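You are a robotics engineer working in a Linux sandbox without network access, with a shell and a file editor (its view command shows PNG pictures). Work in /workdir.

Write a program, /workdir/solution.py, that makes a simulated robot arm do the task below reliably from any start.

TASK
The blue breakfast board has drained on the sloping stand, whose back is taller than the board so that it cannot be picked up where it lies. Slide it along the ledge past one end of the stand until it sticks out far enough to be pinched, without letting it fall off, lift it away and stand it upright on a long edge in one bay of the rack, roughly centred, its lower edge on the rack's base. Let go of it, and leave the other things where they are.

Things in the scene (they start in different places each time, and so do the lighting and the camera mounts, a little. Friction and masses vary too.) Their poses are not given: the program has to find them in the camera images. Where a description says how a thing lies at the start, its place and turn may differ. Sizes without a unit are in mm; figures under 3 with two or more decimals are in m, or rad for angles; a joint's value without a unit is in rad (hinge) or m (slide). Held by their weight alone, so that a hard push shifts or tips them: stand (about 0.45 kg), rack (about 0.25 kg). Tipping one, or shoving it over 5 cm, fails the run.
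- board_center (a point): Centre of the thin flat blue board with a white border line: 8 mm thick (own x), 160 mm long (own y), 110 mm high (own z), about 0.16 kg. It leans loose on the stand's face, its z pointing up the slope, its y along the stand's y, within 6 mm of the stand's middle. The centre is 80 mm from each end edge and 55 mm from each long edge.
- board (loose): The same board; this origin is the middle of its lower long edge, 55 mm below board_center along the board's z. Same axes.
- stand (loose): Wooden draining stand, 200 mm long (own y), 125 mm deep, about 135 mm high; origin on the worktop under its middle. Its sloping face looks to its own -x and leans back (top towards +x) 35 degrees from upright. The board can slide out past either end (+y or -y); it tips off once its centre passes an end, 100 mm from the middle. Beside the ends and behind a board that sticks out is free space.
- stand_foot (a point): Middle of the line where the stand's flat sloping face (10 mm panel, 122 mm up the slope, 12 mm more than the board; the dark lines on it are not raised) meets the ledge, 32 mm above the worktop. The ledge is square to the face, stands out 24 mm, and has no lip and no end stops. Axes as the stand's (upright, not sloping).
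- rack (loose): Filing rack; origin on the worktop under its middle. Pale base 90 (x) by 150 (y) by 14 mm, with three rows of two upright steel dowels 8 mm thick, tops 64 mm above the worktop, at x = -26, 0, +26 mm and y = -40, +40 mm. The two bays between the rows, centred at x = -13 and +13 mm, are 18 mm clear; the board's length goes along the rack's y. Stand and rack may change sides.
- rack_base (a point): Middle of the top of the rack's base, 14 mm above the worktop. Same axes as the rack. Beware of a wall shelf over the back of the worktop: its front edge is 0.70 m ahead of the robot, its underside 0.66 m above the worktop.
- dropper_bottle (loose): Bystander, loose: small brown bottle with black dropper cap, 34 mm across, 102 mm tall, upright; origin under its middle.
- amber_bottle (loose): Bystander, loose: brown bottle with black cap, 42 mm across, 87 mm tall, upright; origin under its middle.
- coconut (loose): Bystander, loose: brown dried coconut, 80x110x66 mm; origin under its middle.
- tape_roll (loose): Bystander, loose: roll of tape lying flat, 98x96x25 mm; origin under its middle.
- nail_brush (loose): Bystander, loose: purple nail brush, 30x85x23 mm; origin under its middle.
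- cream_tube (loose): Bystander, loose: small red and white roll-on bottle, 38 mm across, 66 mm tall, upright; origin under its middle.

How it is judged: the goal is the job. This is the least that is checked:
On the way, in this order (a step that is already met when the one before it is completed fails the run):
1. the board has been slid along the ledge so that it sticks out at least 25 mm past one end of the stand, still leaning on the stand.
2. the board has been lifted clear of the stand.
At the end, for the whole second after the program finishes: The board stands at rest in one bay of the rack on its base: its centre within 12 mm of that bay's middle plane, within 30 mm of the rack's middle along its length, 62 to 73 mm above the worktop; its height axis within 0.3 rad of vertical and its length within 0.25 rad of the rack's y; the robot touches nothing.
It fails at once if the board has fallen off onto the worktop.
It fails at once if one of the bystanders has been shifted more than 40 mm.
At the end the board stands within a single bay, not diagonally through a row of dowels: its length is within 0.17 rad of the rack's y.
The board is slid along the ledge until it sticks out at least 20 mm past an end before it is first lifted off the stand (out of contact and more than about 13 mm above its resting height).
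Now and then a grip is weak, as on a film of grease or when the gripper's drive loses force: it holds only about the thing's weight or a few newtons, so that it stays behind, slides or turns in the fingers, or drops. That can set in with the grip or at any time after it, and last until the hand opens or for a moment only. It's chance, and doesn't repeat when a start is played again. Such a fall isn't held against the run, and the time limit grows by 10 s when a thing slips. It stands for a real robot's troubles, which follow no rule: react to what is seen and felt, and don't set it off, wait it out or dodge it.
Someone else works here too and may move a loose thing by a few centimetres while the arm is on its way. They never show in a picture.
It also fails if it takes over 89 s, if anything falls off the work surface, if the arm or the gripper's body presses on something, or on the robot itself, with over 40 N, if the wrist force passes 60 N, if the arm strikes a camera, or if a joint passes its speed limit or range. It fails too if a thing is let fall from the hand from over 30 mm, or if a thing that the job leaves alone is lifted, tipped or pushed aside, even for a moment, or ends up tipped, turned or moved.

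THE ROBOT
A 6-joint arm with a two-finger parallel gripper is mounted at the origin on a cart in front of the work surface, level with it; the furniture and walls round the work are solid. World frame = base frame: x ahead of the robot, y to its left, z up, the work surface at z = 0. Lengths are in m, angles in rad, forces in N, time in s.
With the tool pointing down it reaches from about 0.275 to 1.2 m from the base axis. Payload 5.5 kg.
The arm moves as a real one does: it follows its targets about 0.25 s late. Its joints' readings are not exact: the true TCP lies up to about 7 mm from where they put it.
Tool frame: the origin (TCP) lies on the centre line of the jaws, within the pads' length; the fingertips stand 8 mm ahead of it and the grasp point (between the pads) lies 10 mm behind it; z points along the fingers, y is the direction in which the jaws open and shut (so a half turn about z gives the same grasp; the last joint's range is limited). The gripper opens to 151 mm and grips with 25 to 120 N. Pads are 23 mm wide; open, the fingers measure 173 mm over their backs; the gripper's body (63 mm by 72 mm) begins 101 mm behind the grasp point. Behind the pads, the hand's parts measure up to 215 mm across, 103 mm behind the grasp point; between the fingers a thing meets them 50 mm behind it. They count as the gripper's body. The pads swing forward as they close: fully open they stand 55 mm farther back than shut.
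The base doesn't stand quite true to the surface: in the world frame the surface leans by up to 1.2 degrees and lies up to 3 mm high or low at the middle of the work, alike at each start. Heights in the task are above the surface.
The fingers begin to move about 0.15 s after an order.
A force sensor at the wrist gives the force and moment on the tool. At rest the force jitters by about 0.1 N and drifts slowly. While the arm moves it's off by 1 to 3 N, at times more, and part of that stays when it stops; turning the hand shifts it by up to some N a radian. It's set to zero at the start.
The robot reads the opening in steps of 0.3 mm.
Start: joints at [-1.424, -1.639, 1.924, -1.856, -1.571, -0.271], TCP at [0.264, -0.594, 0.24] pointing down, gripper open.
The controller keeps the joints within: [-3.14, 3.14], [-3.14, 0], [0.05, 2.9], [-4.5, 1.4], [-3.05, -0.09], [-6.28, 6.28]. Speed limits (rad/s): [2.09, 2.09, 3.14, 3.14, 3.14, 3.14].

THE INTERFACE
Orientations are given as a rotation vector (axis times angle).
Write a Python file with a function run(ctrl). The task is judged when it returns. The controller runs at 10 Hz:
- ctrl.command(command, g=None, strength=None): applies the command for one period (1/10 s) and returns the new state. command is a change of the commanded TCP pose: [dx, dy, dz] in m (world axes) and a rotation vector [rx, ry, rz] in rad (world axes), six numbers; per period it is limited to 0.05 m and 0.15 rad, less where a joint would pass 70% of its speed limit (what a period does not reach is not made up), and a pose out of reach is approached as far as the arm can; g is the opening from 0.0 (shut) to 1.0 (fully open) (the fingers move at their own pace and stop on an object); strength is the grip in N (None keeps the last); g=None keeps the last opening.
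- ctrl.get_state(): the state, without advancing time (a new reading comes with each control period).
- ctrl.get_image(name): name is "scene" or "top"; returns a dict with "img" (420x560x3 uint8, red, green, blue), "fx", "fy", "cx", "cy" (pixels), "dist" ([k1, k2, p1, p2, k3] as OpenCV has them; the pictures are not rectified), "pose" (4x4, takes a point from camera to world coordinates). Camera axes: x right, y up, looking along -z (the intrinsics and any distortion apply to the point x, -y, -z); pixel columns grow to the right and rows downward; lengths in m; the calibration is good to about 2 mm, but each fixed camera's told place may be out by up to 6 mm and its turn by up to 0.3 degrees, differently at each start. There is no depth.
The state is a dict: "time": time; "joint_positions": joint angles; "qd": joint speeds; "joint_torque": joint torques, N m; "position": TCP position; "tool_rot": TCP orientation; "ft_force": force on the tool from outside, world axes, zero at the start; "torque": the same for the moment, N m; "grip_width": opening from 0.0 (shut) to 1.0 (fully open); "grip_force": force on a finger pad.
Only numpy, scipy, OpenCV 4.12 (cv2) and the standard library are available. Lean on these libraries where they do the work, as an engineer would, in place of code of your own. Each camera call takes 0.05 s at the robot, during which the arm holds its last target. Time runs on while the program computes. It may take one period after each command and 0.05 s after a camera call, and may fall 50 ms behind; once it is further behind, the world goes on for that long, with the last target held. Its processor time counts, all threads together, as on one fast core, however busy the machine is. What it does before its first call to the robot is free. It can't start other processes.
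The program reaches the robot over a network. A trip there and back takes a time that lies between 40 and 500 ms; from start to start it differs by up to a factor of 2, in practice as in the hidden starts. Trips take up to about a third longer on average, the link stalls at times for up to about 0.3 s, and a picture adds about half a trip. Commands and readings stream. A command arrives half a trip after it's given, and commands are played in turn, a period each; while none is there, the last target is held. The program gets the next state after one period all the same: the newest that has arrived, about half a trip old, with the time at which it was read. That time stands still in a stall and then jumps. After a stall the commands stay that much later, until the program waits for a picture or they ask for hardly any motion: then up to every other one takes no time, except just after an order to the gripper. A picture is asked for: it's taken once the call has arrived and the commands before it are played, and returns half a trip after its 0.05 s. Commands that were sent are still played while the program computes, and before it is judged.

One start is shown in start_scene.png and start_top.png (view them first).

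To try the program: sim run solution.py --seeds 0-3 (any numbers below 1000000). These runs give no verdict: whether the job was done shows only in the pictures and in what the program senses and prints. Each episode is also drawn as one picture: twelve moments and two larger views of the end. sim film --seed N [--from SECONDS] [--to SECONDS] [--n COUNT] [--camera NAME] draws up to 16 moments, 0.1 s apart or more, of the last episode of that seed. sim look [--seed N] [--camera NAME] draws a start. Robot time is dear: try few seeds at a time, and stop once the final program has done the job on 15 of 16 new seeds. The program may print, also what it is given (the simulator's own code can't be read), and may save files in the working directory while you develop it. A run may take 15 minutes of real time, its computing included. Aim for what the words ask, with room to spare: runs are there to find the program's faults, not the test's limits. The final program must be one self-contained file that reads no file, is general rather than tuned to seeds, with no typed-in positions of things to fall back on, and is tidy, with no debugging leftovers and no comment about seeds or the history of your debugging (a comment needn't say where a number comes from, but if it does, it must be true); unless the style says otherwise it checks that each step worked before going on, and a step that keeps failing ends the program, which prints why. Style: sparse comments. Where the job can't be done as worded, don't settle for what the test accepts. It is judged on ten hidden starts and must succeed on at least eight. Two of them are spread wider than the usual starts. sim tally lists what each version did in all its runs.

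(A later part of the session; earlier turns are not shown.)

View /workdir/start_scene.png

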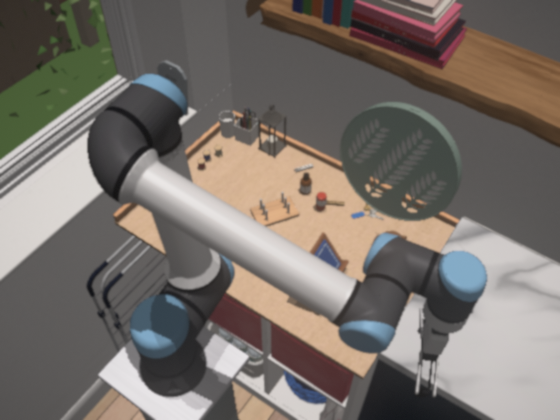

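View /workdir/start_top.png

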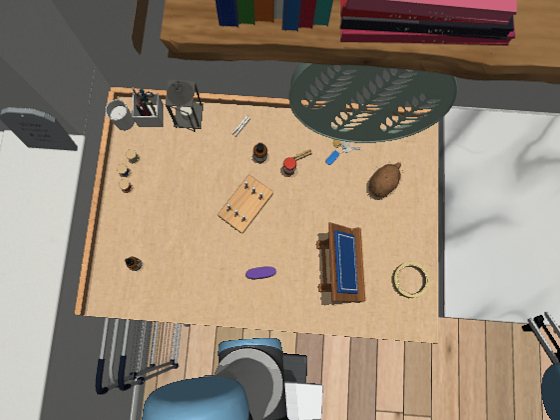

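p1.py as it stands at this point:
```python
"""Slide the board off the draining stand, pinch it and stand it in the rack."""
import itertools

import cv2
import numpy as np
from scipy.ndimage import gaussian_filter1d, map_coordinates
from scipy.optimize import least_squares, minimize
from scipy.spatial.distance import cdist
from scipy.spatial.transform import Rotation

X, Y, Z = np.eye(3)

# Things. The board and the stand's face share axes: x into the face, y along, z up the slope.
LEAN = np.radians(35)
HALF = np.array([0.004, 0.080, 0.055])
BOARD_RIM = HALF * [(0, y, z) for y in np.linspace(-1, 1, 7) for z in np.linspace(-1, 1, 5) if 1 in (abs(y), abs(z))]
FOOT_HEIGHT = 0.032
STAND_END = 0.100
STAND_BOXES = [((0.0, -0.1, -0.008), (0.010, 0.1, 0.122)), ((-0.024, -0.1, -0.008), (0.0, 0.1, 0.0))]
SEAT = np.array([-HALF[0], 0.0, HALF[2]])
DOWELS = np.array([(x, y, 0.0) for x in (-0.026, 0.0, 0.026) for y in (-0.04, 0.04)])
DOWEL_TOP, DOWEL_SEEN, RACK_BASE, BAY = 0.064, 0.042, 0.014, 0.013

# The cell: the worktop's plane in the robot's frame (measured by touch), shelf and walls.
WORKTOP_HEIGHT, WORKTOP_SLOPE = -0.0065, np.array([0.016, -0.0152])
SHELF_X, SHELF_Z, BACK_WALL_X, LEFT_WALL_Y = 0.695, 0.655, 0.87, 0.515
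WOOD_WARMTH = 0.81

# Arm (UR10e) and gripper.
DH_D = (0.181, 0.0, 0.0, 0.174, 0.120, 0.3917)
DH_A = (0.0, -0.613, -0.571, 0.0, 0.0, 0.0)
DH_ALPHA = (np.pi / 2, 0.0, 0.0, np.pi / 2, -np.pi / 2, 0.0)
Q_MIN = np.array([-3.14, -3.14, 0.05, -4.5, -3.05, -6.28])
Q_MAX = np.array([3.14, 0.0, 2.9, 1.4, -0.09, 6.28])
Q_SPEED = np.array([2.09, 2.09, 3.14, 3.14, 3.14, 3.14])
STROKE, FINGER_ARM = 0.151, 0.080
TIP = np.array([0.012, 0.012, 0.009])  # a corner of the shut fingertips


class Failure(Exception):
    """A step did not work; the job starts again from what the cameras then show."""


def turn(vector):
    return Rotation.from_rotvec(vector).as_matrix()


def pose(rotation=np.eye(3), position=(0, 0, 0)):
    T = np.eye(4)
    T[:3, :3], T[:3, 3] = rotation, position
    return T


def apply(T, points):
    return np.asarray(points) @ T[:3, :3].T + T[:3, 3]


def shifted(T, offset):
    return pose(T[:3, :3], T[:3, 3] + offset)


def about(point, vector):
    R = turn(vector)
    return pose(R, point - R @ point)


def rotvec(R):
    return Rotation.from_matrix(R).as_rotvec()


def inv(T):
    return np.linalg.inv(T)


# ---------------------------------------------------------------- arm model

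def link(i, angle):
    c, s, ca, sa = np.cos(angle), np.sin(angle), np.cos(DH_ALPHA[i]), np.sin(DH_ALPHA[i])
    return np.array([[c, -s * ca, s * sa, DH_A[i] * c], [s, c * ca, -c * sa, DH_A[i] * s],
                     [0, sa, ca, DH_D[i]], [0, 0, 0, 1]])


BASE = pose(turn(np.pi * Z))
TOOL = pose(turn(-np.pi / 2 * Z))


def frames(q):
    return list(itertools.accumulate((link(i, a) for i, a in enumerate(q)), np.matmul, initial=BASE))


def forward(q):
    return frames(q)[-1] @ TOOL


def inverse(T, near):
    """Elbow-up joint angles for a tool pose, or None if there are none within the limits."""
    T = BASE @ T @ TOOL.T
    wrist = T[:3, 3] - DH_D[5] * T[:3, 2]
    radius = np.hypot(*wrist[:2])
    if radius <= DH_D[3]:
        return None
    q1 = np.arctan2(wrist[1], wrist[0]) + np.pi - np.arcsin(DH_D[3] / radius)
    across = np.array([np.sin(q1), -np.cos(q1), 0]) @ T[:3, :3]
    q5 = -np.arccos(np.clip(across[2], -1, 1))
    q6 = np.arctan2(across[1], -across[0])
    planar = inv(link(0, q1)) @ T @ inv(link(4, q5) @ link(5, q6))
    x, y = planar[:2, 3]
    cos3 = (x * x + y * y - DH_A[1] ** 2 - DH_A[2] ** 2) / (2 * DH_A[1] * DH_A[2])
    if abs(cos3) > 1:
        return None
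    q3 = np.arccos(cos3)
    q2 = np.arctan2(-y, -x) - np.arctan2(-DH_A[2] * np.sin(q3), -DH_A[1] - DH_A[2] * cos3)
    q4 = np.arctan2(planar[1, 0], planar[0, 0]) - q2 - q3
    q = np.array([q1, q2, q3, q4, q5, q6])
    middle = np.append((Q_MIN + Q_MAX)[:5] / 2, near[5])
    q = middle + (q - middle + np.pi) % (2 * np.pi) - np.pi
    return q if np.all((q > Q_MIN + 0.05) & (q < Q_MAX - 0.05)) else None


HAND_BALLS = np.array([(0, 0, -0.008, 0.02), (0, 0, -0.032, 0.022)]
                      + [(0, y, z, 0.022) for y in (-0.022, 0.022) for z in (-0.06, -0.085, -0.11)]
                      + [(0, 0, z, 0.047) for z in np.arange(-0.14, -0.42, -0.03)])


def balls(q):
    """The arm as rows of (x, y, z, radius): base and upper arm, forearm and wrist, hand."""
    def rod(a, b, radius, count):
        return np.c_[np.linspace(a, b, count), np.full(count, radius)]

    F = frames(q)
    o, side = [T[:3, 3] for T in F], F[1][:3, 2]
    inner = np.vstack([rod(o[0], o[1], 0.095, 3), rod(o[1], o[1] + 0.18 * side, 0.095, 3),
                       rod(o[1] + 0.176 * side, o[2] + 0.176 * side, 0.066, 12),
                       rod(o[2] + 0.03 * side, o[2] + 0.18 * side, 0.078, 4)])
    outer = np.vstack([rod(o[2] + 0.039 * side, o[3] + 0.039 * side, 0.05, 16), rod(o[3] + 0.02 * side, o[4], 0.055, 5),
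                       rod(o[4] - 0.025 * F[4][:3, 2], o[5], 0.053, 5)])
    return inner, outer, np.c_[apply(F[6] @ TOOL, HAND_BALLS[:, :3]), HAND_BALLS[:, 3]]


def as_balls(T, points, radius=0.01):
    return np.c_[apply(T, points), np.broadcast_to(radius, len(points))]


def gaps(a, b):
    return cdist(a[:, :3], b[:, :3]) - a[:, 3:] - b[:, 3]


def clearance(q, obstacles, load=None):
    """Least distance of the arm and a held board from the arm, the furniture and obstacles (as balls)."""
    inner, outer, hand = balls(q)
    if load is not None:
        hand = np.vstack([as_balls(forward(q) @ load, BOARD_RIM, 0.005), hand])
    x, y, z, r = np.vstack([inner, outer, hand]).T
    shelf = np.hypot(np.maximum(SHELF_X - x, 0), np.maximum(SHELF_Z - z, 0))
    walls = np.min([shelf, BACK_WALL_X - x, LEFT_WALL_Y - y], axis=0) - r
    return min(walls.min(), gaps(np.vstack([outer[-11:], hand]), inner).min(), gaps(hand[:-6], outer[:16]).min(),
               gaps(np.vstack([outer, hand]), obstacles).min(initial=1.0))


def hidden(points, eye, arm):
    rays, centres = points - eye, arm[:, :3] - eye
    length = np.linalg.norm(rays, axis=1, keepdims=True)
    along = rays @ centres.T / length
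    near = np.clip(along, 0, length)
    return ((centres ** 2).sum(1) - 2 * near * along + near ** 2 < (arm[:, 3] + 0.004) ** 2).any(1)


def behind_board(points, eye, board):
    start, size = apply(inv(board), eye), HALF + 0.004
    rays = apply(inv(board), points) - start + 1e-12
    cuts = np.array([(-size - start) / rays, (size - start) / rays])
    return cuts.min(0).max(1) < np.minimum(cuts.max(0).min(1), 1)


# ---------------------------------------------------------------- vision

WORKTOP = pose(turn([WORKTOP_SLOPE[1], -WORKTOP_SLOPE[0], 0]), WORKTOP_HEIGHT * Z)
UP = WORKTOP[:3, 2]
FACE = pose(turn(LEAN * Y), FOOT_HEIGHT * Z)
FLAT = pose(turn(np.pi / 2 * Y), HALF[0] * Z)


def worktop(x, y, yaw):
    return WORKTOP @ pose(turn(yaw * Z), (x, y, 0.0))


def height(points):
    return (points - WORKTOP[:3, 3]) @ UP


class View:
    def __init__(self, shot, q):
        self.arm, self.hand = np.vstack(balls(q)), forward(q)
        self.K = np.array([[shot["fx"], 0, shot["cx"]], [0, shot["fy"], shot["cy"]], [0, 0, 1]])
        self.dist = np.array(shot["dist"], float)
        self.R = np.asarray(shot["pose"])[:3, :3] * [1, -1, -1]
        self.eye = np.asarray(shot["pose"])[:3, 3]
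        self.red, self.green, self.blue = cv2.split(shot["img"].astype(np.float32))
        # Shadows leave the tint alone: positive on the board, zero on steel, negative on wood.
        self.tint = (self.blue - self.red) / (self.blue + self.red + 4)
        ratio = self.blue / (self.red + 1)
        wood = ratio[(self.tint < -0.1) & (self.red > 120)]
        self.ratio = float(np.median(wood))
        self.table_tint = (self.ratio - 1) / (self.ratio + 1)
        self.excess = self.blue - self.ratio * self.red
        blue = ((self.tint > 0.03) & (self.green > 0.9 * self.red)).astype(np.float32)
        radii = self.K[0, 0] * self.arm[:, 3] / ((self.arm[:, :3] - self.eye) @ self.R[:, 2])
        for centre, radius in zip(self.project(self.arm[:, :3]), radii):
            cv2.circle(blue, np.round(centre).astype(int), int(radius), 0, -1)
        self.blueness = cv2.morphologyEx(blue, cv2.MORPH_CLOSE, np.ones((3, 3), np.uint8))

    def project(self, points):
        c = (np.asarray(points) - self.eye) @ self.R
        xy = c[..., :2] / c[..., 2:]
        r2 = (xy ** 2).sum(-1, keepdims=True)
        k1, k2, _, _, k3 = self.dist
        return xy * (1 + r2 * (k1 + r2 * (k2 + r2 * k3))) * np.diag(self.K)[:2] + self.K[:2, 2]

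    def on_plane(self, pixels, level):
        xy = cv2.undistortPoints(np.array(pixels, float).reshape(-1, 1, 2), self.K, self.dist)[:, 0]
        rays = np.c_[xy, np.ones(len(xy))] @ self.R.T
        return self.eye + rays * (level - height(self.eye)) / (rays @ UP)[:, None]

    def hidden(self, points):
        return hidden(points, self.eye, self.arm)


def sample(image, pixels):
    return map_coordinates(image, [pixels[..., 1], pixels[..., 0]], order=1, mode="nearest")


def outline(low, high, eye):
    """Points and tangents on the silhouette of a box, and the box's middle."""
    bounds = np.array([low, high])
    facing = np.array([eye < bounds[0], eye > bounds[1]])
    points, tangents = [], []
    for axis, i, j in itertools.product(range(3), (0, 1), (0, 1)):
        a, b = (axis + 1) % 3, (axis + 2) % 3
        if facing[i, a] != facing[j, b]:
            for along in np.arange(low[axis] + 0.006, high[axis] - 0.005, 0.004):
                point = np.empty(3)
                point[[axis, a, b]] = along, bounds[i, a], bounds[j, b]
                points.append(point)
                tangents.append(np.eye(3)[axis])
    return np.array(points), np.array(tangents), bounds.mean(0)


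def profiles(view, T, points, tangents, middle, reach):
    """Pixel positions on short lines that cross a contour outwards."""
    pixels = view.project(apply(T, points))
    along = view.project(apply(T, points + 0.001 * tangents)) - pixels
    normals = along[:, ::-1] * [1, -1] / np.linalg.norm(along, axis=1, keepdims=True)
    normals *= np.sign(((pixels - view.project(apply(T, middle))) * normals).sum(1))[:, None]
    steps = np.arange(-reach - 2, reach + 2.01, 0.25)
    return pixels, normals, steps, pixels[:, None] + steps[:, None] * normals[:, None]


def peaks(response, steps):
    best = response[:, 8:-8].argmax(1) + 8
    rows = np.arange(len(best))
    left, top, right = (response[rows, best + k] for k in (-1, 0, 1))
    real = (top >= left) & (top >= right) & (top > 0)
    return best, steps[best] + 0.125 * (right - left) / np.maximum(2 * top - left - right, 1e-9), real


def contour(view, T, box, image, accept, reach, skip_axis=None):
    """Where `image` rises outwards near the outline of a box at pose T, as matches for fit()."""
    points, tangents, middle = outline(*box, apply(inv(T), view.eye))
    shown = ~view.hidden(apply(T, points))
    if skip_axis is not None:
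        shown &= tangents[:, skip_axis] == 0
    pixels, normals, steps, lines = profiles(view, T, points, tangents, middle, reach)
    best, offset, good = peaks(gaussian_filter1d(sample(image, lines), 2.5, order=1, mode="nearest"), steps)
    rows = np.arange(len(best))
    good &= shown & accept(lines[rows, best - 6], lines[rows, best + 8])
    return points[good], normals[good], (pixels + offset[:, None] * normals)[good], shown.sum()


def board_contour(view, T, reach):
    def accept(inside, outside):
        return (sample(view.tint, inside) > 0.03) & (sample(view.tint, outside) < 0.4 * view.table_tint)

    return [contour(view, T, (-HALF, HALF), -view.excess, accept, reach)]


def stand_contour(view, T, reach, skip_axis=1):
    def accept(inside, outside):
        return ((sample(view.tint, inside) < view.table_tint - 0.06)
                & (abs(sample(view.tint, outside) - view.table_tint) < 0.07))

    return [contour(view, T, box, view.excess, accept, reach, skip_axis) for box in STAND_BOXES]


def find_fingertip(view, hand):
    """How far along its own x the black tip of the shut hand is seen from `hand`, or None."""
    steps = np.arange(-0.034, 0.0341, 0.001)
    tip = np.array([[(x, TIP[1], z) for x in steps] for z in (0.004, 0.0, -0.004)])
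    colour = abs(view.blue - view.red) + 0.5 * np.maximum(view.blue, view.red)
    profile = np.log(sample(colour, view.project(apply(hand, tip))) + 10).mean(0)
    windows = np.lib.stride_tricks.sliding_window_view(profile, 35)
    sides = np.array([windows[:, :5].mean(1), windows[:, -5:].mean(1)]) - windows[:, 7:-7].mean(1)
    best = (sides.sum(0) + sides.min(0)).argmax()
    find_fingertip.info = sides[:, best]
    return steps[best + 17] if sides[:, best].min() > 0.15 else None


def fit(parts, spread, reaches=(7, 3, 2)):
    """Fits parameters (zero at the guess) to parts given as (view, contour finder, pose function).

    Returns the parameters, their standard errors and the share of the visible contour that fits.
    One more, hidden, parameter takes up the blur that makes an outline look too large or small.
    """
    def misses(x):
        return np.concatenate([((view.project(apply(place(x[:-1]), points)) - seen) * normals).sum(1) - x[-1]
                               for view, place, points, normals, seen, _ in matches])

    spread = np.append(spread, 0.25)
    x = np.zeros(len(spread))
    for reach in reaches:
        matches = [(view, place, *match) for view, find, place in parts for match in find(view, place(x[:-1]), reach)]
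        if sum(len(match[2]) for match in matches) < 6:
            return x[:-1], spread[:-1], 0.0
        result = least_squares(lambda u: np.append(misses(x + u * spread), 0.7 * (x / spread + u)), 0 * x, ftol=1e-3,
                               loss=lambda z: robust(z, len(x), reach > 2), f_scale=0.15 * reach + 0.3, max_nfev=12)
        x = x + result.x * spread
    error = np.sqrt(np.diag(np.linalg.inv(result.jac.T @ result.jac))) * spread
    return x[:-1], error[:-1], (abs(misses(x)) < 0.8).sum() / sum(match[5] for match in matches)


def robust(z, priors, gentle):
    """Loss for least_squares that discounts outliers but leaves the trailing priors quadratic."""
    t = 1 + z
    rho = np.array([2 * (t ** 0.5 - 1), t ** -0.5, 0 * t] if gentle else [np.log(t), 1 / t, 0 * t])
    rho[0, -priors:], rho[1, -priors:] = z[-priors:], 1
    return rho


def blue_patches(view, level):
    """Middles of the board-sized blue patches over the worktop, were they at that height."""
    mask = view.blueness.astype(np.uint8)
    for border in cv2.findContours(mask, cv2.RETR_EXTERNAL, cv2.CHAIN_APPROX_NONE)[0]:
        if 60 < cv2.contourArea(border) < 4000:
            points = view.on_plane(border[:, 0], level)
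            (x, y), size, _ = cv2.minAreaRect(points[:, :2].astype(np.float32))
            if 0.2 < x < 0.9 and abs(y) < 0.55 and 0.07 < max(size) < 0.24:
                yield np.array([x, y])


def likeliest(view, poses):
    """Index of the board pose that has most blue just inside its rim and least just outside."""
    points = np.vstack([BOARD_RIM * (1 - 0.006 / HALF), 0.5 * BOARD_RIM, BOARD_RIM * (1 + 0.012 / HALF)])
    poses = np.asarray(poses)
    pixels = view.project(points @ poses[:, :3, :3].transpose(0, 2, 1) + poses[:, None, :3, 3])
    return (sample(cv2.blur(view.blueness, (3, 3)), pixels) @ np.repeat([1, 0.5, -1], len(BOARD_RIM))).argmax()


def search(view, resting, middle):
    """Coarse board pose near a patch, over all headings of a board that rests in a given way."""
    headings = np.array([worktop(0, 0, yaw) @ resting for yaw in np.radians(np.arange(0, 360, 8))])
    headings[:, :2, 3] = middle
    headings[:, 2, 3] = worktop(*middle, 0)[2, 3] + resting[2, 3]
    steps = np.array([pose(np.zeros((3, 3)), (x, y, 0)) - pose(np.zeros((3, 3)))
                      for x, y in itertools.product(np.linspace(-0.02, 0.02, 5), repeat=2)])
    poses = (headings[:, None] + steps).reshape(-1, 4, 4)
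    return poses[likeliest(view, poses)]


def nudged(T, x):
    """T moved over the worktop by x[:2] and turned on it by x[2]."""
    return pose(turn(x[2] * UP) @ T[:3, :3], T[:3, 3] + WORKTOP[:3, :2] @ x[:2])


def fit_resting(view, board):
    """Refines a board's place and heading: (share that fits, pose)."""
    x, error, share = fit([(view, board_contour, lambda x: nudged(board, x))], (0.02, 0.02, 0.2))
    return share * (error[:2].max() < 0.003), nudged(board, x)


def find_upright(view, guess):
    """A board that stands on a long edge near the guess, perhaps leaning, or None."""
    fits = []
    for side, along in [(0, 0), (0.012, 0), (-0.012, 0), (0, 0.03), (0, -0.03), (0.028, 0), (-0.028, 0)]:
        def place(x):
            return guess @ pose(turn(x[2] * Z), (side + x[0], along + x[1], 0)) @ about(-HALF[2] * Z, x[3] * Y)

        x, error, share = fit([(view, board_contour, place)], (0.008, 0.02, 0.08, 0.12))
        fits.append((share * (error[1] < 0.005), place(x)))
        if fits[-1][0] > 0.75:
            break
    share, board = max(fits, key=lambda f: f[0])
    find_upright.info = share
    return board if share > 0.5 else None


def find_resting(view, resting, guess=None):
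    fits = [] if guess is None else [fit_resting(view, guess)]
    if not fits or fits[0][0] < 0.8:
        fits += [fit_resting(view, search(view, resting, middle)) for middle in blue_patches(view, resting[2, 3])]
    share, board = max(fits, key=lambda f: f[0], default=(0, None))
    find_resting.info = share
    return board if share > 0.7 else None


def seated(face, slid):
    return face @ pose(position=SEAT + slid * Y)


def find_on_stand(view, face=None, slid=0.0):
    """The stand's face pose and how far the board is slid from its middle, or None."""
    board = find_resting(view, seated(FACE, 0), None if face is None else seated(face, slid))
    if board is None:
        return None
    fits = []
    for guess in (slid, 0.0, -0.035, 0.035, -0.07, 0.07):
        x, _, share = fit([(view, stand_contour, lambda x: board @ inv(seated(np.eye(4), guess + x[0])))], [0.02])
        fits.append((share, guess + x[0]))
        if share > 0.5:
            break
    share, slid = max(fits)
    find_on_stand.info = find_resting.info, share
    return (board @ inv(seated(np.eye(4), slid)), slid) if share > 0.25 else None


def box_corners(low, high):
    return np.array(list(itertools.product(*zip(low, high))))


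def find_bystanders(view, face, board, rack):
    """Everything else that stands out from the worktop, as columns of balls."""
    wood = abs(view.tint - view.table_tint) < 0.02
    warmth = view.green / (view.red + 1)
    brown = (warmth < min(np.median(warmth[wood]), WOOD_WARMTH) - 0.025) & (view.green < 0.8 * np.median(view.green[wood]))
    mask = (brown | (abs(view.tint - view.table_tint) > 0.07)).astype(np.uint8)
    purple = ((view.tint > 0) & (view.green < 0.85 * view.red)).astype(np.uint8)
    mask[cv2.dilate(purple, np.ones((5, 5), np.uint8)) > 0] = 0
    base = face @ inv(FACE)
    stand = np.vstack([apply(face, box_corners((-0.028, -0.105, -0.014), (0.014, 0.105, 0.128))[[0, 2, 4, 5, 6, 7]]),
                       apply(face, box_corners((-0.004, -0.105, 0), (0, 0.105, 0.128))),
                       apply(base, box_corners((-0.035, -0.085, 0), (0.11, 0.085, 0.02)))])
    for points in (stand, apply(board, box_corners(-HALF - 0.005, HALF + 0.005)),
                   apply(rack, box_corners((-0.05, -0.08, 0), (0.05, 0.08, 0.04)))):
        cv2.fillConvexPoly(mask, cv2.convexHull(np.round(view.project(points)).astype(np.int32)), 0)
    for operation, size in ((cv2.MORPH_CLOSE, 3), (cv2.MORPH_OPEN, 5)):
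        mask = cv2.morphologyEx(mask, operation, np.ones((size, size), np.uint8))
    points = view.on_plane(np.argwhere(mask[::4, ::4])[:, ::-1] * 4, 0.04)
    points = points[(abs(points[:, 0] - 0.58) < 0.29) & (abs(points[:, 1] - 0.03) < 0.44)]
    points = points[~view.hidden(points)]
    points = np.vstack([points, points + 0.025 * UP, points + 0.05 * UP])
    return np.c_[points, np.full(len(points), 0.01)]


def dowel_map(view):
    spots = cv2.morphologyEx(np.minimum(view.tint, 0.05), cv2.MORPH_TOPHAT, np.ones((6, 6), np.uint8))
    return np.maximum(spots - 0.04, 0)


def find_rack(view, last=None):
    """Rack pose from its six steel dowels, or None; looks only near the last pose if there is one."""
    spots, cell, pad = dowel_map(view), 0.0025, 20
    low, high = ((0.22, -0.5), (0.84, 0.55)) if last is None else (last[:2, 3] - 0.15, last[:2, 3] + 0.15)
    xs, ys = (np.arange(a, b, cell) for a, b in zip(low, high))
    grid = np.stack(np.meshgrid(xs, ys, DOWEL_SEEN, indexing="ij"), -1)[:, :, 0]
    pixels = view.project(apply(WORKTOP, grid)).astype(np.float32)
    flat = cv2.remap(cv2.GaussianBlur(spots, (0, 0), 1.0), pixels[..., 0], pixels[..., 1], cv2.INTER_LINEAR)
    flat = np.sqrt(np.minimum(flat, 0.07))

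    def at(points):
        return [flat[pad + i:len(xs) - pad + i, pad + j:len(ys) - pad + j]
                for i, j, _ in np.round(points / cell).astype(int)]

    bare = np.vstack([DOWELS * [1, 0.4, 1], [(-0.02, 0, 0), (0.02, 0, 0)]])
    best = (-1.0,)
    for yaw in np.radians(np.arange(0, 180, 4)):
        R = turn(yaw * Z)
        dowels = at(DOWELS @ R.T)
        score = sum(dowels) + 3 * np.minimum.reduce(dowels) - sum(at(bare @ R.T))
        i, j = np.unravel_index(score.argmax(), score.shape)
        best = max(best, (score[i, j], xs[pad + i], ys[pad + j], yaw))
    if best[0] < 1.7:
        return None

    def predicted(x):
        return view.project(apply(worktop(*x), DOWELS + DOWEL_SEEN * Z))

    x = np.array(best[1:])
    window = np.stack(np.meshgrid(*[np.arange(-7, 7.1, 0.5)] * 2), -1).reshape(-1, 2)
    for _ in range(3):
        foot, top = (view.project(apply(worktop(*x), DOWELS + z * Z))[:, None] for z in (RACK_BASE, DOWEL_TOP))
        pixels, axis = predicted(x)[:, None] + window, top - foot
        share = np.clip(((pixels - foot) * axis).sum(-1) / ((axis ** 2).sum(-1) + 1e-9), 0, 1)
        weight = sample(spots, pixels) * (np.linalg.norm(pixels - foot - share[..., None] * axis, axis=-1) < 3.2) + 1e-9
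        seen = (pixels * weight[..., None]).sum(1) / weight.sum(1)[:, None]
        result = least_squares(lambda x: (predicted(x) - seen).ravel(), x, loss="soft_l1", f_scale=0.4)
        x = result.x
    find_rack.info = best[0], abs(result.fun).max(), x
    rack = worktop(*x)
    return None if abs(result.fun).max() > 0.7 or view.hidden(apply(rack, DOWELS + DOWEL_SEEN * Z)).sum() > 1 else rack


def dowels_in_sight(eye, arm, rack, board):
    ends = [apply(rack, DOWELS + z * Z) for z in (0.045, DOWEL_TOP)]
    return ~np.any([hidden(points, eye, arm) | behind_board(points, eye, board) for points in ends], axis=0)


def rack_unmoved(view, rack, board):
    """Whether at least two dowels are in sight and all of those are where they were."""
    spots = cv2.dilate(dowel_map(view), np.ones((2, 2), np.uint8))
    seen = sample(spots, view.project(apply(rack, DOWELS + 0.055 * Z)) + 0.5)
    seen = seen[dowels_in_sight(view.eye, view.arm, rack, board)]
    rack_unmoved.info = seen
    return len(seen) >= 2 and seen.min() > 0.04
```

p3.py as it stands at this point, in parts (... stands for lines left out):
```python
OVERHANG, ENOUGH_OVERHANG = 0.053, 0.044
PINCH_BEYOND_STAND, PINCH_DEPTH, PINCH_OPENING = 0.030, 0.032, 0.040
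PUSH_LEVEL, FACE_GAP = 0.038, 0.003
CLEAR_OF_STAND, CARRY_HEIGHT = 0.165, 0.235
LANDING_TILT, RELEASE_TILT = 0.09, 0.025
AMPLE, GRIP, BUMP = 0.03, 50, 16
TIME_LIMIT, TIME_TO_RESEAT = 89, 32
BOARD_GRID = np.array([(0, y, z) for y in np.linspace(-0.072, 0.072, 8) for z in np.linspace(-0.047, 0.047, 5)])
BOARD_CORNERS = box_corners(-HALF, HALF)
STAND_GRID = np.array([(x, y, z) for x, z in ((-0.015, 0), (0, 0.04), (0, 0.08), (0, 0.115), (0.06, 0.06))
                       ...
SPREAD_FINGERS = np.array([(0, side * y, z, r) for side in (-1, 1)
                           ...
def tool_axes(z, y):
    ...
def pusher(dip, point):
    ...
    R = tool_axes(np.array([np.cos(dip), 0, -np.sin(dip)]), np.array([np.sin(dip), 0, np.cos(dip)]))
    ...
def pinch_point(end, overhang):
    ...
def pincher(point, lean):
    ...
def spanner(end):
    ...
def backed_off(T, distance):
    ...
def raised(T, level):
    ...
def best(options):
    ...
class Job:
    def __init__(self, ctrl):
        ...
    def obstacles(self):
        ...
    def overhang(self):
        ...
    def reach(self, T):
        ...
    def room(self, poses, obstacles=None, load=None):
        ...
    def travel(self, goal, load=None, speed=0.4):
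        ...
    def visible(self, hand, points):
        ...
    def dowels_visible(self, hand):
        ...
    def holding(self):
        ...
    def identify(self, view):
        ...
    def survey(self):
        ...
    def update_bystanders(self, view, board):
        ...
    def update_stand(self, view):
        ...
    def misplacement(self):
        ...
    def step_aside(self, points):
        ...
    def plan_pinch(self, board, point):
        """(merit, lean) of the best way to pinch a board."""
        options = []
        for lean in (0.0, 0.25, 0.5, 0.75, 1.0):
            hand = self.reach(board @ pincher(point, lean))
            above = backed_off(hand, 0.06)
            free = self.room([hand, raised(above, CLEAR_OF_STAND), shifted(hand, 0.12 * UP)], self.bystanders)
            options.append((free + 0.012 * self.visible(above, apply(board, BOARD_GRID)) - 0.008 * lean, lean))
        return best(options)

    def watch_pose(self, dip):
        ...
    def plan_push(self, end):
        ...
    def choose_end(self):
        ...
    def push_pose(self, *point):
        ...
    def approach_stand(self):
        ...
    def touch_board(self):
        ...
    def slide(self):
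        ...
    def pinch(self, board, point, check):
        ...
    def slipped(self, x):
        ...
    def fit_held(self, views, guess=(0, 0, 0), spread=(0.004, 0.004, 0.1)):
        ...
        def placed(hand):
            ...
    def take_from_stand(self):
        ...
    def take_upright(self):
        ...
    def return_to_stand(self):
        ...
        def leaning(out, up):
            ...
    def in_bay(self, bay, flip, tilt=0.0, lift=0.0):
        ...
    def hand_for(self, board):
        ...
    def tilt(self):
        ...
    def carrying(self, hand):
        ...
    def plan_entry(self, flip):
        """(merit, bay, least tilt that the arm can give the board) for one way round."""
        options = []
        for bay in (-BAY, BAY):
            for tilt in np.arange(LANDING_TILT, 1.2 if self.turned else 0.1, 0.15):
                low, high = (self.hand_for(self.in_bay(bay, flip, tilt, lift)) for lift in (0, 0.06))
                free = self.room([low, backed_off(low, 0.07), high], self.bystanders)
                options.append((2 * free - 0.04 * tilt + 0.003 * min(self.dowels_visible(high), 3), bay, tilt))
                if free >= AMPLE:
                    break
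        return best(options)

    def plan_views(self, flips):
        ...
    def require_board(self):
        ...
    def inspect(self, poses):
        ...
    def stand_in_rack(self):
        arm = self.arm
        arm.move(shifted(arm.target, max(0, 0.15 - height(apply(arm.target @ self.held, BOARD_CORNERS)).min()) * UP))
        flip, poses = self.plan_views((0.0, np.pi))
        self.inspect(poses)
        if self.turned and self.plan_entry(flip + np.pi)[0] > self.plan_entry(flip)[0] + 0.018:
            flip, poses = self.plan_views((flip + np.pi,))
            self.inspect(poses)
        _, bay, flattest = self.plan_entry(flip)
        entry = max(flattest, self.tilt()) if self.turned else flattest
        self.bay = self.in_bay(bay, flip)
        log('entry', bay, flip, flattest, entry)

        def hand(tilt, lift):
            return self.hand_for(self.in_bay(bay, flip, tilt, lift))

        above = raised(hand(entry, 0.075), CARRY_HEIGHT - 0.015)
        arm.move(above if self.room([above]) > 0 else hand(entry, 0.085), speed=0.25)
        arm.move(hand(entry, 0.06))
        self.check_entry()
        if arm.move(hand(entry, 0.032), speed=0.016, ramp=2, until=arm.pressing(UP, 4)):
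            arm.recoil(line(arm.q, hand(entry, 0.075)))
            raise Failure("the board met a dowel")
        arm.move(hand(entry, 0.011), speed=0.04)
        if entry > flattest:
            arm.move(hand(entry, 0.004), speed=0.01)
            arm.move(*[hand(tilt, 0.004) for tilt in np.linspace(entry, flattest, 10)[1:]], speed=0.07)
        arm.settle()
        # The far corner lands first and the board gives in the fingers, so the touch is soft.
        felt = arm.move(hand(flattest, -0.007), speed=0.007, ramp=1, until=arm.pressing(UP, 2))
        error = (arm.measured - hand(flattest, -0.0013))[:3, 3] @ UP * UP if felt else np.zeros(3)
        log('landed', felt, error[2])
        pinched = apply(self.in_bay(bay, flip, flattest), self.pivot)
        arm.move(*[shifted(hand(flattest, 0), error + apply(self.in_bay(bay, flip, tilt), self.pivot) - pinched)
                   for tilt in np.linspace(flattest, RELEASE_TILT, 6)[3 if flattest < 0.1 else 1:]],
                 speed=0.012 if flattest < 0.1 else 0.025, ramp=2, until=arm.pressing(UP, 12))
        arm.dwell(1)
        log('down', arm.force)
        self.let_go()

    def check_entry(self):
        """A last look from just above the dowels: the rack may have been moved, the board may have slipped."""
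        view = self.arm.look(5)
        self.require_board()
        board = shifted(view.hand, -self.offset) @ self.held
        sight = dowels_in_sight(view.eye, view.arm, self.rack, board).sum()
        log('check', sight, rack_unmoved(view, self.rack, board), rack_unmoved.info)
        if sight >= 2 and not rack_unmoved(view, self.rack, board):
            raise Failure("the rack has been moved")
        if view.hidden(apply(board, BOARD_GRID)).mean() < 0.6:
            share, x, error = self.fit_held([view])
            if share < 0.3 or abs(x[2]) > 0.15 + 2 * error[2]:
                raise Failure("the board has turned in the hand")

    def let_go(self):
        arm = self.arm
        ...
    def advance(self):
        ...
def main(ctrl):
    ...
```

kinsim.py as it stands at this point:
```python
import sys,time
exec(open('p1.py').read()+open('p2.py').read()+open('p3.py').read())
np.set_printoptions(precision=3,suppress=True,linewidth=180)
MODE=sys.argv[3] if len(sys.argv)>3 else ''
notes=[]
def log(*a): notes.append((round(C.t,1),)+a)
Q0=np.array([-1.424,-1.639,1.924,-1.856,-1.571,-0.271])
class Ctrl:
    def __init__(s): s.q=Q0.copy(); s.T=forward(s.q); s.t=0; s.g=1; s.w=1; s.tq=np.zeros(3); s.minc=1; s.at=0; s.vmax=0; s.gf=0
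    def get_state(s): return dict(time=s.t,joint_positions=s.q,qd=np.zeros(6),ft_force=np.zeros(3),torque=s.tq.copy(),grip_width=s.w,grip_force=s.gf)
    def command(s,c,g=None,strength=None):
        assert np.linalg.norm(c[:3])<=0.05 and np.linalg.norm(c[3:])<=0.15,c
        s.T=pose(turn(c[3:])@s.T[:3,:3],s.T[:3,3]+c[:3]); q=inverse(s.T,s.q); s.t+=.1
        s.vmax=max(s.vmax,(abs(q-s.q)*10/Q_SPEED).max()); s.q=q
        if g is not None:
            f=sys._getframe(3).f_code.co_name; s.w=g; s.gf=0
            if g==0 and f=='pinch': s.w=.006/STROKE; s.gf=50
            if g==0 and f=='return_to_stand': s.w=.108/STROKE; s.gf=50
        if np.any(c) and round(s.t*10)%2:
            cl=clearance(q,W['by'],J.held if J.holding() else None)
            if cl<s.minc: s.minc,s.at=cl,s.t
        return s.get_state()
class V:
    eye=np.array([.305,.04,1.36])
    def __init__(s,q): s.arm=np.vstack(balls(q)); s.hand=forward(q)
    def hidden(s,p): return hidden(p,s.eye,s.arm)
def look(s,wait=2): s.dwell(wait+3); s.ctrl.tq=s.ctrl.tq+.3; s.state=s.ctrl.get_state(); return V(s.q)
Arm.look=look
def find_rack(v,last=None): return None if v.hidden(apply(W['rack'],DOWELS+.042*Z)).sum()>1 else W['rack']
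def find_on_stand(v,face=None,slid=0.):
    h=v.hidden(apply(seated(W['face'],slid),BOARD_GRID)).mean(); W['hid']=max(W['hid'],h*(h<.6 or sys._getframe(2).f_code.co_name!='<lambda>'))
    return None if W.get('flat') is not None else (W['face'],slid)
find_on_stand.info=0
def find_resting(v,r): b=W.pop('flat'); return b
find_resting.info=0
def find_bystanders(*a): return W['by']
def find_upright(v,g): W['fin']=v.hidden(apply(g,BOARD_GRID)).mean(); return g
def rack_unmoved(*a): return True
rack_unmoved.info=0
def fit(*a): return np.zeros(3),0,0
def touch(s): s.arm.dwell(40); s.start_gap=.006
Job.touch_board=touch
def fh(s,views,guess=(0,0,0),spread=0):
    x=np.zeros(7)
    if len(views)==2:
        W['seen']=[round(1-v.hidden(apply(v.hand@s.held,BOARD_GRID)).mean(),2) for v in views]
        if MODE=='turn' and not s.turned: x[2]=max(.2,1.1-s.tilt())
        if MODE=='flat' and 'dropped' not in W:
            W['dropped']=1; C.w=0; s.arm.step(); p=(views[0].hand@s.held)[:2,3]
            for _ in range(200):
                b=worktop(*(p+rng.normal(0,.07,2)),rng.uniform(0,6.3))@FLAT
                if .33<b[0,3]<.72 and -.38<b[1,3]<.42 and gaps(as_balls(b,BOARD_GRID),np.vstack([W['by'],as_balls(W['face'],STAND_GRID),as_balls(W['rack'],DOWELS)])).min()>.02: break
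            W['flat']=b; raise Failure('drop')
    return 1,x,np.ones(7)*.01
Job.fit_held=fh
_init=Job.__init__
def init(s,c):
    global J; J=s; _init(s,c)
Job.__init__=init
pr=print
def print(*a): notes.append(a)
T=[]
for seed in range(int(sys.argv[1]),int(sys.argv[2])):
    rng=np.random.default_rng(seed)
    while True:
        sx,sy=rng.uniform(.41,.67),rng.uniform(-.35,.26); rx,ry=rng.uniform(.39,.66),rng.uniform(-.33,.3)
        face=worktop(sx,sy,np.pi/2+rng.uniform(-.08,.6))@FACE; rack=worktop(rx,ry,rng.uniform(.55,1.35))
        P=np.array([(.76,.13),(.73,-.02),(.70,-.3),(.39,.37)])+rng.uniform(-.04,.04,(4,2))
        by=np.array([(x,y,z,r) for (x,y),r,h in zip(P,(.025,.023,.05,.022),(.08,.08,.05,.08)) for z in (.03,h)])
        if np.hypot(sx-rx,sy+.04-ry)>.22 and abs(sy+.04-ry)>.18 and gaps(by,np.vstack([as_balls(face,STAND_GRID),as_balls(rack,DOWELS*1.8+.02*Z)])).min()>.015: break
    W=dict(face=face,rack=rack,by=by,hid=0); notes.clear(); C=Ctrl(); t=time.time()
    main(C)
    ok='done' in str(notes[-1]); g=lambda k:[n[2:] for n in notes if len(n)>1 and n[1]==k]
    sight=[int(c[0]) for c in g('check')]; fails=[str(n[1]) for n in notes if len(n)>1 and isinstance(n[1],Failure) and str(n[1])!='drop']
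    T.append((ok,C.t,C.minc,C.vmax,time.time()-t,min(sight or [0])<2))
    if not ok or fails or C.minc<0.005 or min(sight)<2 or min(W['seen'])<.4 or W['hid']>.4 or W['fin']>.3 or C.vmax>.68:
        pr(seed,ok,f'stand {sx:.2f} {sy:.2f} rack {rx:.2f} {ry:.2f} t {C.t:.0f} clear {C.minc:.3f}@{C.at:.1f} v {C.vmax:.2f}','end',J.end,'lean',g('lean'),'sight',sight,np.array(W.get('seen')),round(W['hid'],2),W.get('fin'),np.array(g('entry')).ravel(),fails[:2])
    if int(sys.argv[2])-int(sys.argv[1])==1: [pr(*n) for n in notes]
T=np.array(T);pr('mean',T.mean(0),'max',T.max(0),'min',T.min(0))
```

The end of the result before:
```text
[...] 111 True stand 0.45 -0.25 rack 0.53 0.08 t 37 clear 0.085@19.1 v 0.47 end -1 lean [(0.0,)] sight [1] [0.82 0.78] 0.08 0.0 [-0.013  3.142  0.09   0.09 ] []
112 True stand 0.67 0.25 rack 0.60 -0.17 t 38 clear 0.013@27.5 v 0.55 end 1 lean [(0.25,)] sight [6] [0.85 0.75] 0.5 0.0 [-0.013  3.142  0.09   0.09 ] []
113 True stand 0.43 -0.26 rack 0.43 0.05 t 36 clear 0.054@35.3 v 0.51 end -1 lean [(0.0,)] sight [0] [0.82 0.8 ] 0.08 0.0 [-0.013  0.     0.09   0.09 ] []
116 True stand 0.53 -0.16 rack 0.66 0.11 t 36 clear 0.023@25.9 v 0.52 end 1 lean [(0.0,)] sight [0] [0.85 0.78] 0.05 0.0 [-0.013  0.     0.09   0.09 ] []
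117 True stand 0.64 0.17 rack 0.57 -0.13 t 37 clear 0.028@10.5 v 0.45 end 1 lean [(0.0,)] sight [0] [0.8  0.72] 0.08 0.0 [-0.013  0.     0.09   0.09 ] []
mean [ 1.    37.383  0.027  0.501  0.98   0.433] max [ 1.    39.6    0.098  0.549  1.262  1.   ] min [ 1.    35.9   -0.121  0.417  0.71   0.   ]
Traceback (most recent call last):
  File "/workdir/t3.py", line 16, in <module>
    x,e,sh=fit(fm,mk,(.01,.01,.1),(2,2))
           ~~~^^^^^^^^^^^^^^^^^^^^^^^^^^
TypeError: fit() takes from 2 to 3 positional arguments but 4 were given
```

```bash
cd /workdir; cat > e4.py <<'E'
def main(ctrl):
    arm=Arm(ctrl); arm.grip(0,wait=False)
    z=np.array([0,.75,-.66]); z/=np.linalg.norm(z)
    R=np.c_[np.cross(X,z),X,z]
    T=lambda *p: pose(R,p)
    arm.travel(pose(arm.target[:3,:3],(0.45,-0.1,0.26)),np.zeros((0,4)))
    g=arm.nearest(T(.58,.42,.36)); R=g[:3,:3]
    arm.travel(g,np.zeros((0,4))); arm.move(T(.58,.49,.36)); arm.settle(); r=arm.torque
    hit=lambda: np.linalg.norm(arm.torque-r)>.6
    for p in ((.58,.64,.36),(.05,.64,.45)):
        h=arm.move(T(*p),speed=.03 if p[0]>.5 else .08,until=hit); log(h,arm.measured[:3,3],arm.force)
        if h: arm.recoil(line(arm.q,shifted(arm.target,-.05*Y))); break
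E
cat p1.py p2.py > x.py; echo "AMPLE, GRIP, BUMP = 0.03, 50, 14" >> x.py; cat e4.py dev.py >> x.py; sim run x.py --seeds 1
```

```text
seed 1: ran (19.1 s)
  peaks (forces smoothed over 0.04 s; joint_speed as a share of its limit): {'wrist_N': 1.34, 'joint_speed': 0.35}
  printed:
    10.5 False [0.5801 0.6263 0.36  ] [ 0.6333 -0.1105 -0.2823]
    17.4 False [0.0913 0.6402 0.4428] [-0.2457 -0.6282 -0.7676]
seed 1 drawn, picture: /workdir/pics/film_29_1.png
1 run
```

```bash
cd /workdir; python3 - <<'E'
s=open('p1.py').read()
s=s.replace("0.695, 0.655, 0.87, 0.515\n","0.695, 0.655, 0.87, 0.515\nSILL_Z, WINDOW_END_X, WINDOW_Y = 0.19, 0.66, 0.64\n")
s=s.replace("    walls = np.min([shelf, BACK_WALL_X - x, LEFT_WALL_Y - y], axis=0) - r\n","    left = np.hypot(np.maximum(LEFT_WALL_Y - y, 0), np.maximum(np.minimum(z - SILL_Z, WINDOW_END_X - x), 0))\n    walls = np.min([shelf, left, BACK_WALL_X - x, WINDOW_Y - y], axis=0) - r\n")
open('p1.py','w').write(s)
s=open('p3.py').read()
s=s.replace('''            options.append((free + 0.012 * self.visible(above, apply(board, BOARD_GRID)) - 0.008 * lean, lean))
''','''            placed = [self.reach(self.rack @ pose(turn(flip * Z), (0, 0, RACK_BASE + HALF[2])) @ pincher(point, lean + 0.1))
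                      for flip in (0, np.pi)]
            free += max(self.room([backed_off(T, 0.07)], self.bystanders) for T in placed)
            options.append((free + 0.012 * self.visible(above, apply(board, BOARD_GRID)) - 0.015 * lean, lean))
''')
s=s.replace("options.append((2 * free - 0.04 * tilt + 0.003 * min(self.dowels_visible(high), 3), bay, tilt))","options.append((2 * free - 0.04 * tilt + 0.001 * self.dowels_visible(high), bay, tilt))")
s=s.replace('''        above = raised(hand(entry, 0.075), CARRY_HEIGHT - 0.015)
        arm.move(above if self.room([above]) > 0 else hand(entry, 0.085), speed=0.25)
        arm.move(hand(entry, 0.06))
        self.check_entry()
''','''        self.check_entry(hand(entry, 0.062))
''')
s=s.replace('''    def check_entry(self):
        """A last look from just above the dowels: the rack may have been moved, the board may have slipped."""
        view = self.arm.look(5)
''','''    def check_entry(self, hover):
        """A last look from just above the dowels: the rack may have been moved, the board may have slipped."""
        arm, options = self.arm, []
        corners = apply(hover @ self.held, BOARD_CORNERS)
        for roll in (0, -0.2, 0.2, -0.35, 0.35, -0.5, 0.5):
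            hand = about(corners[height(corners).argmin()], roll * self.rack[:3, 1]) @ hover
            seen = min(self.dowels_visible(hand), 3.5) + self.visible(hand, apply(hand @ self.held, BOARD_GRID))
            options.append((seen + 100 * min(self.room([hand], self.bystanders), 0.015) - 2.5 * abs(roll), hand))
        peek = best(options)[1]
        above = raised(shifted(peek, 0.015 * UP), CARRY_HEIGHT - 0.015)
        self.travel(above if self.room([above]) > 0.005 else shifted(peek, 0.025 * UP), self.held, 0.3)
        arm.move(peek)
        view = arm.look(4)
''')
s=s.replace('''                raise Failure("the board has turned in the hand")
''','''                raise Failure("the board has turned in the hand")
        arm.move(hover)
        arm.dwell(3)
''')
open('p3.py','w').write(s)
E
sed -i 's/C.minc<0.005/C.minc<0.0/' kinsim.py
export OMP_NUM_THREADS=1; for i in 0 1 2 3; do python3 kinsim.py $((i*40)) $((i*40+40)) > k$i.txt 2>&1 & done; wait; cat k?.txt; echo; for i in 0 1; do python3 kinsim.py $((i*25)) $((i*25+25)) turn > k$i.txt 2>&1 & python3 kinsim.py $((i*25)) $((i*25+25)) flat > k$((i+2)).txt 2>&1 & done; wait; cat k?.txt
```

```text
21 True stand 0.63 0.08 rack 0.45 -0.21 t 38 clear -0.002@10.3 v 0.54 end 1 lean [(0.0,)] sight [4] [0.85 0.7 ] 0.02 0.0 [-0.013  0.     0.09   0.09 ] []
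mean [ 1.    38.215  0.043  0.52   1.089  0.   ] max [ 1.    39.5    0.089  0.55   1.411  0.   ] min [ 1.    36.6   -0.002  0.428  0.644  0.   ]
44 True stand 0.44 -0.19 rack 0.50 0.28 t 37 clear 0.071@18.9 v 0.50 end 1 lean [(0.0,)] sight [1] [0.85 0.62] 0.05 0.0 [-0.013  0.     0.09   0.09 ] []
mean [ 1.    38.21   0.042  0.524  1.038  0.025] max [ 1.    39.5    0.09   0.548  1.342  1.   ] min [ 1.    36.7    0.002  0.456  0.647  0.   ]
93 True stand 0.63 0.22 rack 0.45 -0.21 t 39 clear 0.022@25.9 v 0.55 end 1 lean [(0.0,)] sight [4] [0.85 0.68] 0.42 0.0 [-0.013  0.     0.09   0.09 ] []
112 True stand 0.67 0.25 rack 0.60 -0.17 t 39 clear 0.025@15.9 v 0.54 end 1 lean [(0.0,)] sight [4] [0.85 0.68] 0.5 0.0 [-0.013  0.     0.09   0.09 ] []
mean [ 1.    38.058  0.041  0.522  0.823  0.   ] max [ 1.    39.5    0.098  0.549  1.631  0.   ] min [ 1.    36.3    0.004  0.435  0.551  0.   ]
147 True stand 0.67 0.26 rack 0.51 -0.09 t 38 clear 0.032@15.7 v 0.44 end 1 lean [(0.0,)] sight [4] [0.8  0.72] 1.0 0.0 [-0.013  0.     0.09   0.09 ] []
mean [ 1.    37.98   0.042  0.506  0.803  0.   ] max [ 1.    39.2    0.084  0.547  0.953  0.   ] min [ 1.    36.5    0.01   0.412  0.625  0.   ]

1 False stand 0.45 0.24 rack 0.53 -0.26 t 104 clear -0.020@33.7 v 0.55 end 1 lean [(0.0,)] sight [6, 5, 5, 5, 5, 5] [0.82 0.57] 0.12 None [-0.013  0.     0.69   1.1   -0.013  0.     0.69   0.69  -0.013  0.     0.69   0.69  -0.013  0.     0.69   0.69  -0.013  0.     0.69   0.69  -0.013  0.     0.69   0.69 ] ["a pose is out of the arm's reach", "a pose is out of the arm's reach"]
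2 True stand 0.44 -0.29 rack 0.44 0.23 t 42 clear -0.016@39.9 v 0.48 end -1 lean [(0.0,)] sight [5] [0.82 0.68] 0.08 0.0 [-0.013  0.     0.54   1.1  ] []
3 True stand 0.43 -0.21 rack 0.61 0.04 t 40 clear -0.020@31.3 v 0.54 end 1 lean [(0.0,)] sight [5] [0.85 0.78] 0.05 0.0 [0.013 0.    0.24  1.1  ] []
5 False stand 0.62 0.14 rack 0.53 -0.15 t 101 clear 0.007@9.9 v 0.55 end 1 lean [(0.0,)] sight [5, 4, 4, 4, 4, 4] [0.8  0.57] 0.15 None [0.013 0.    0.54  1.1   0.013 0.    0.54  0.54  0.013 0.    0.54  0.54  0.013 0.    0.54  0.54  0.013 0.    0.54  0.54  0.013 0.    0.54  0.54 ] ["a pose is out of the arm's reach", "a pose is out of the arm's reach"]
8 True stand 0.43 0.02 rack 0.51 -0.25 t 57 clear 0.027@39.1 v 0.54 end 1 lean [(0.0,)] sight [6, 4] [0.82 0.68] 0.02 0.0 [-0.013  0.     0.54   1.1   -0.013  3.142  0.09   0.54 ] ["a pose is out of the arm's reach"]
9 False stand 0.44 0.20 rack 0.49 -0.24 t 102 clear 0.004@33.5 v 0.55 end 1 lean [(0.0,)] sight [6, 5, 5, 5, 5, 5] [0.82 0.6 ] 0.15 None [-0.013  0.     0.69   1.1   -0.013  0.     0.69   0.69  -0.013  0.     0.69   0.69  -0.013  0.     0.69   0.69  -0.013  0.     0.69   0.69  -0.013  0.     0.69   0.69 ] ["a pose is out of the arm's reach", "a pose is out of the arm's reach"]
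10 True stand 0.50 0.06 rack 0.43 -0.17 t 58 clear 0.034@25.5 v 0.53 end 1 lean [(0.0,)] sight [5, 5] [0.8  0.62] 0.02 0.0 [ 0.013  0.     0.84   1.1   -0.013  3.142  0.54   0.84 ] ["a pose is out of the arm's reach"]
13 True stand 0.45 -0.01 rack 0.51 -0.33 t 57 clear 0.000@55.3 v 0.55 end 1 lean [(0.0,)] sight [6, 4] [0.85 0.65] 0.02 0.0 [-0.013  0.     0.69   1.1   -0.013  3.142  0.54   0.69 ] ["a pose is out of the arm's reach"]
18 True stand 0.51 0.09 rack 0.47 -0.28 t 58 clear 0.008@55.9 v 0.54 end 1 lean [(0.0,)] sight [6, 4] [0.8  0.65] 0.02 0.0 [-0.013  0.     0.69   1.1   -0.013  3.142  0.54   0.69 ] ["a pose is out of the arm's reach"]
19 False stand 0.52 0.21 rack 0.46 -0.29 t 99 clear 0.056@18.7 v 0.53 end 1 lean [(0.0,)] sight [6, 4, 4, 4, 4, 4] [0.85 0.6 ] 0.12 None [-0.013  0.     0.69   1.1   -0.013  0.     0.69   0.69  -0.013  0.     0.69   0.69  -0.013  0.     0.69   0.69  -0.013  0.     0.69   0.69  -0.013  0.     0.69   0.69 ] ["a pose is out of the arm's reach", "a pose is out of the arm's reach"]
21 True stand 0.63 0.08 rack 0.45 -0.21 t 57 clear -0.002@10.3 v 0.54 end 1 lean [(0.0,)] sight [5, 4] [0.8  0.65] 0.02 0.0 [ 0.013  0.     0.69   1.1   -0.013  3.142  0.24   0.69 ] ["a pose is out of the arm's reach"]
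22 False stand 0.51 -0.23 rack 0.41 0.08 t 103 clear 0.060@17.9 v 0.51 end 1 lean [(0.0,)] sight [4, 4, 4, 4, 4, 4] [0.82 0.62] 0.08 None [0.013 0.    0.54  1.1   0.013 0.    0.54  0.54  0.013 0.    0.54  0.54  0.013 0.    0.54  0.54  0.013 0.    0.54  0.54  0.013 0.    0.54  0.54 ] ["a pose is out of the arm's reach", "a pose is out of the arm's reach"]
Traceback (most recent call last):
  File "<string>", line 1297, in main
  File "<string>", line 1289, in advance
  File "<string>", line 1227, in stand_in_rack
  File "<string>", line 1260, in let_go
  File "<string>", line 660, in move
  File "<string>", line 642, in follow
Failure: a pose is out of the arm's reach

During handling of the above exception, another exception occurred:

Traceback (most recent call last):
  File "/workdir/kinsim.py", line 72, in <module>
    main(C)
    ~~~~^^^
  File "<string>", line 1304, in main
  File "<string>", line 1260, in let_go
  File "<string>", line 660, in move
  File "<string>", line 642, in follow
Failure: a pose is out of the arm's reach
30 True stand 0.57 0.06 rack 0.47 -0.23 t 57 clear 0.024@54.9 v 0.54 end 1 lean [(0.0,)] sight [6, 4] [0.82 0.65] 0.02 0.0 [-0.013  0.     0.69   1.1   -0.013  3.142  0.24   0.69 ] ["a pose is out of the arm's reach"]
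32 True stand 0.52 -0.01 rack 0.50 -0.23 t 57 clear 0.023@55.1 v 0.55 end 1 lean [(0.0,)] sight [6, 4] [0.82 0.65] 0.02 0.0 [-0.013  0.     0.69   1.1   -0.013  3.142  0.39   0.69 ] ["a pose is out of the arm's reach"]
33 False stand 0.53 -0.00 rack 0.64 -0.17 t 99 clear 0.041@10.1 v 0.54 end 1 lean [(0.0,)] sight [5, 4, 4, 4, 4, 4] [0.8  0.62] 0.02 None [0.013 0.    0.24  1.1   0.013 0.    0.24  0.24  0.013 0.    0.24  0.24  0.013 0.    0.24  0.24  0.013 0.    0.24  0.24  0.013 0.    0.24  0.24 ] ["a pose is out of the arm's reach", "a pose is out of the arm's reach"]
34 True stand 0.50 -0.13 rack 0.47 0.29 t 42 clear -0.007@38.7 v 0.54 end 1 lean [(0.0,)] sight [4] [0.78 0.7 ] 0.05 0.0 [0.013 0.    0.54  1.1  ] []
35 True stand 0.50 -0.07 rack 0.64 0.27 t 42 clear -0.014@41.1 v 0.52 end 1 lean [(0.0,)] sight [2] [0.85 0.7 ] 0.02 0.0 [0.013 0.    0.69  1.1  ] []
41 True stand 0.53 -0.22 rack 0.44 0.02 t 58 clear 0.016@56.3 v 0.54 end 1 lean [(0.0,)] sight [4, 4] [0.78 0.6 ] 0.05 0.0 [ 0.013  0.     0.69   1.1   -0.013  3.142  0.54   0.69 ] ["a pose is out of the arm's reach"]
42 True stand 0.53 -0.00 rack 0.43 -0.26 t 57 clear 0.030@41.1 v 0.54 end 1 lean [(0.0,)] sight [6, 5] [0.8  0.62] 0.02 0.0 [-0.013  0.     0.84   1.1   -0.013  3.142  0.39   0.84 ] ["a pose is out of the arm's reach"]
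45 True stand 0.50 0.07 rack 0.45 -0.32 t 57 clear -0.001@55.5 v 0.55 end 1 lean [(0.0,)] sight [4, 4] [0.65 0.68] 0.02 0.075 [-0.013  0.     0.69   1.1   -0.013  3.142  0.54   0.69 ] ["a pose is out of the arm's reach"]
46 True stand 0.60 0.12 rack 0.41 -0.26 t 47 clear 0.003@10.7 v 0.55 end 1 lean [(0.0,)] sight [5] [0.82 0.55] 0.08 0.325 [-0.013  3.142  0.09   1.1  ] []
47 True stand 0.60 0.11 rack 0.52 -0.26 t 58 clear 0.004@10.3 v 0.52 end 1 lean [(0.0,)] sight [6, 4] [0.8  0.65] 0.02 0.0 [-0.013  0.     0.69   1.1   -0.013  3.142  0.54   0.69 ] ["a pose is out of the arm's reach"]
mean [ 0.96  47.532  0.019  0.52   1.4    0.   ] max [ 1.    99.2    0.047  0.549  4.     0.   ] min [ 0.    39.3   -0.014  0.434  0.716  0.   ]
21 True stand 0.63 0.08 rack 0.45 -0.21 t 63 clear -0.002@10.3 v 0.54 end 1.0 lean [(0.0,), (0.0,)] sight [4] [0.85 0.7 ] 0.08 0.0 [-0.013  0.     0.09   0.09 ] []
mean [ 1.    64.048  0.036  0.535  1.769  0.   ] max [ 1.    66.8    0.066  0.55   2.968  0.   ] min [ 1.    60.6   -0.002  0.453  1.093  0.   ]
38 True stand 0.54 -0.20 rack 0.58 0.07 t 53 clear 0.033@18.3 v 0.52 end 1.0 lean [(0.0,), (0.0,)] sight [3] [0.82 0.78] 0.08 0.0 [-0.013  0.     0.09   0.09 ] ['there is no room to grip the fallen board']
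44 True stand 0.44 -0.19 rack 0.50 0.28 t 61 clear 0.071@18.9 v 0.53 end 1.0 lean [(0.0,), (0.0,)] sight [1] [0.85 0.62] 0.05 0.0 [-0.013  0.     0.09   0.09 ] []
mean [ 1.    62.748  0.033  0.525  1.736  0.04 ] max [ 1.    66.4    0.072  0.549  2.448  1.   ] min [ 1.    52.7    0.003  0.428  1.102  0.   ]
```

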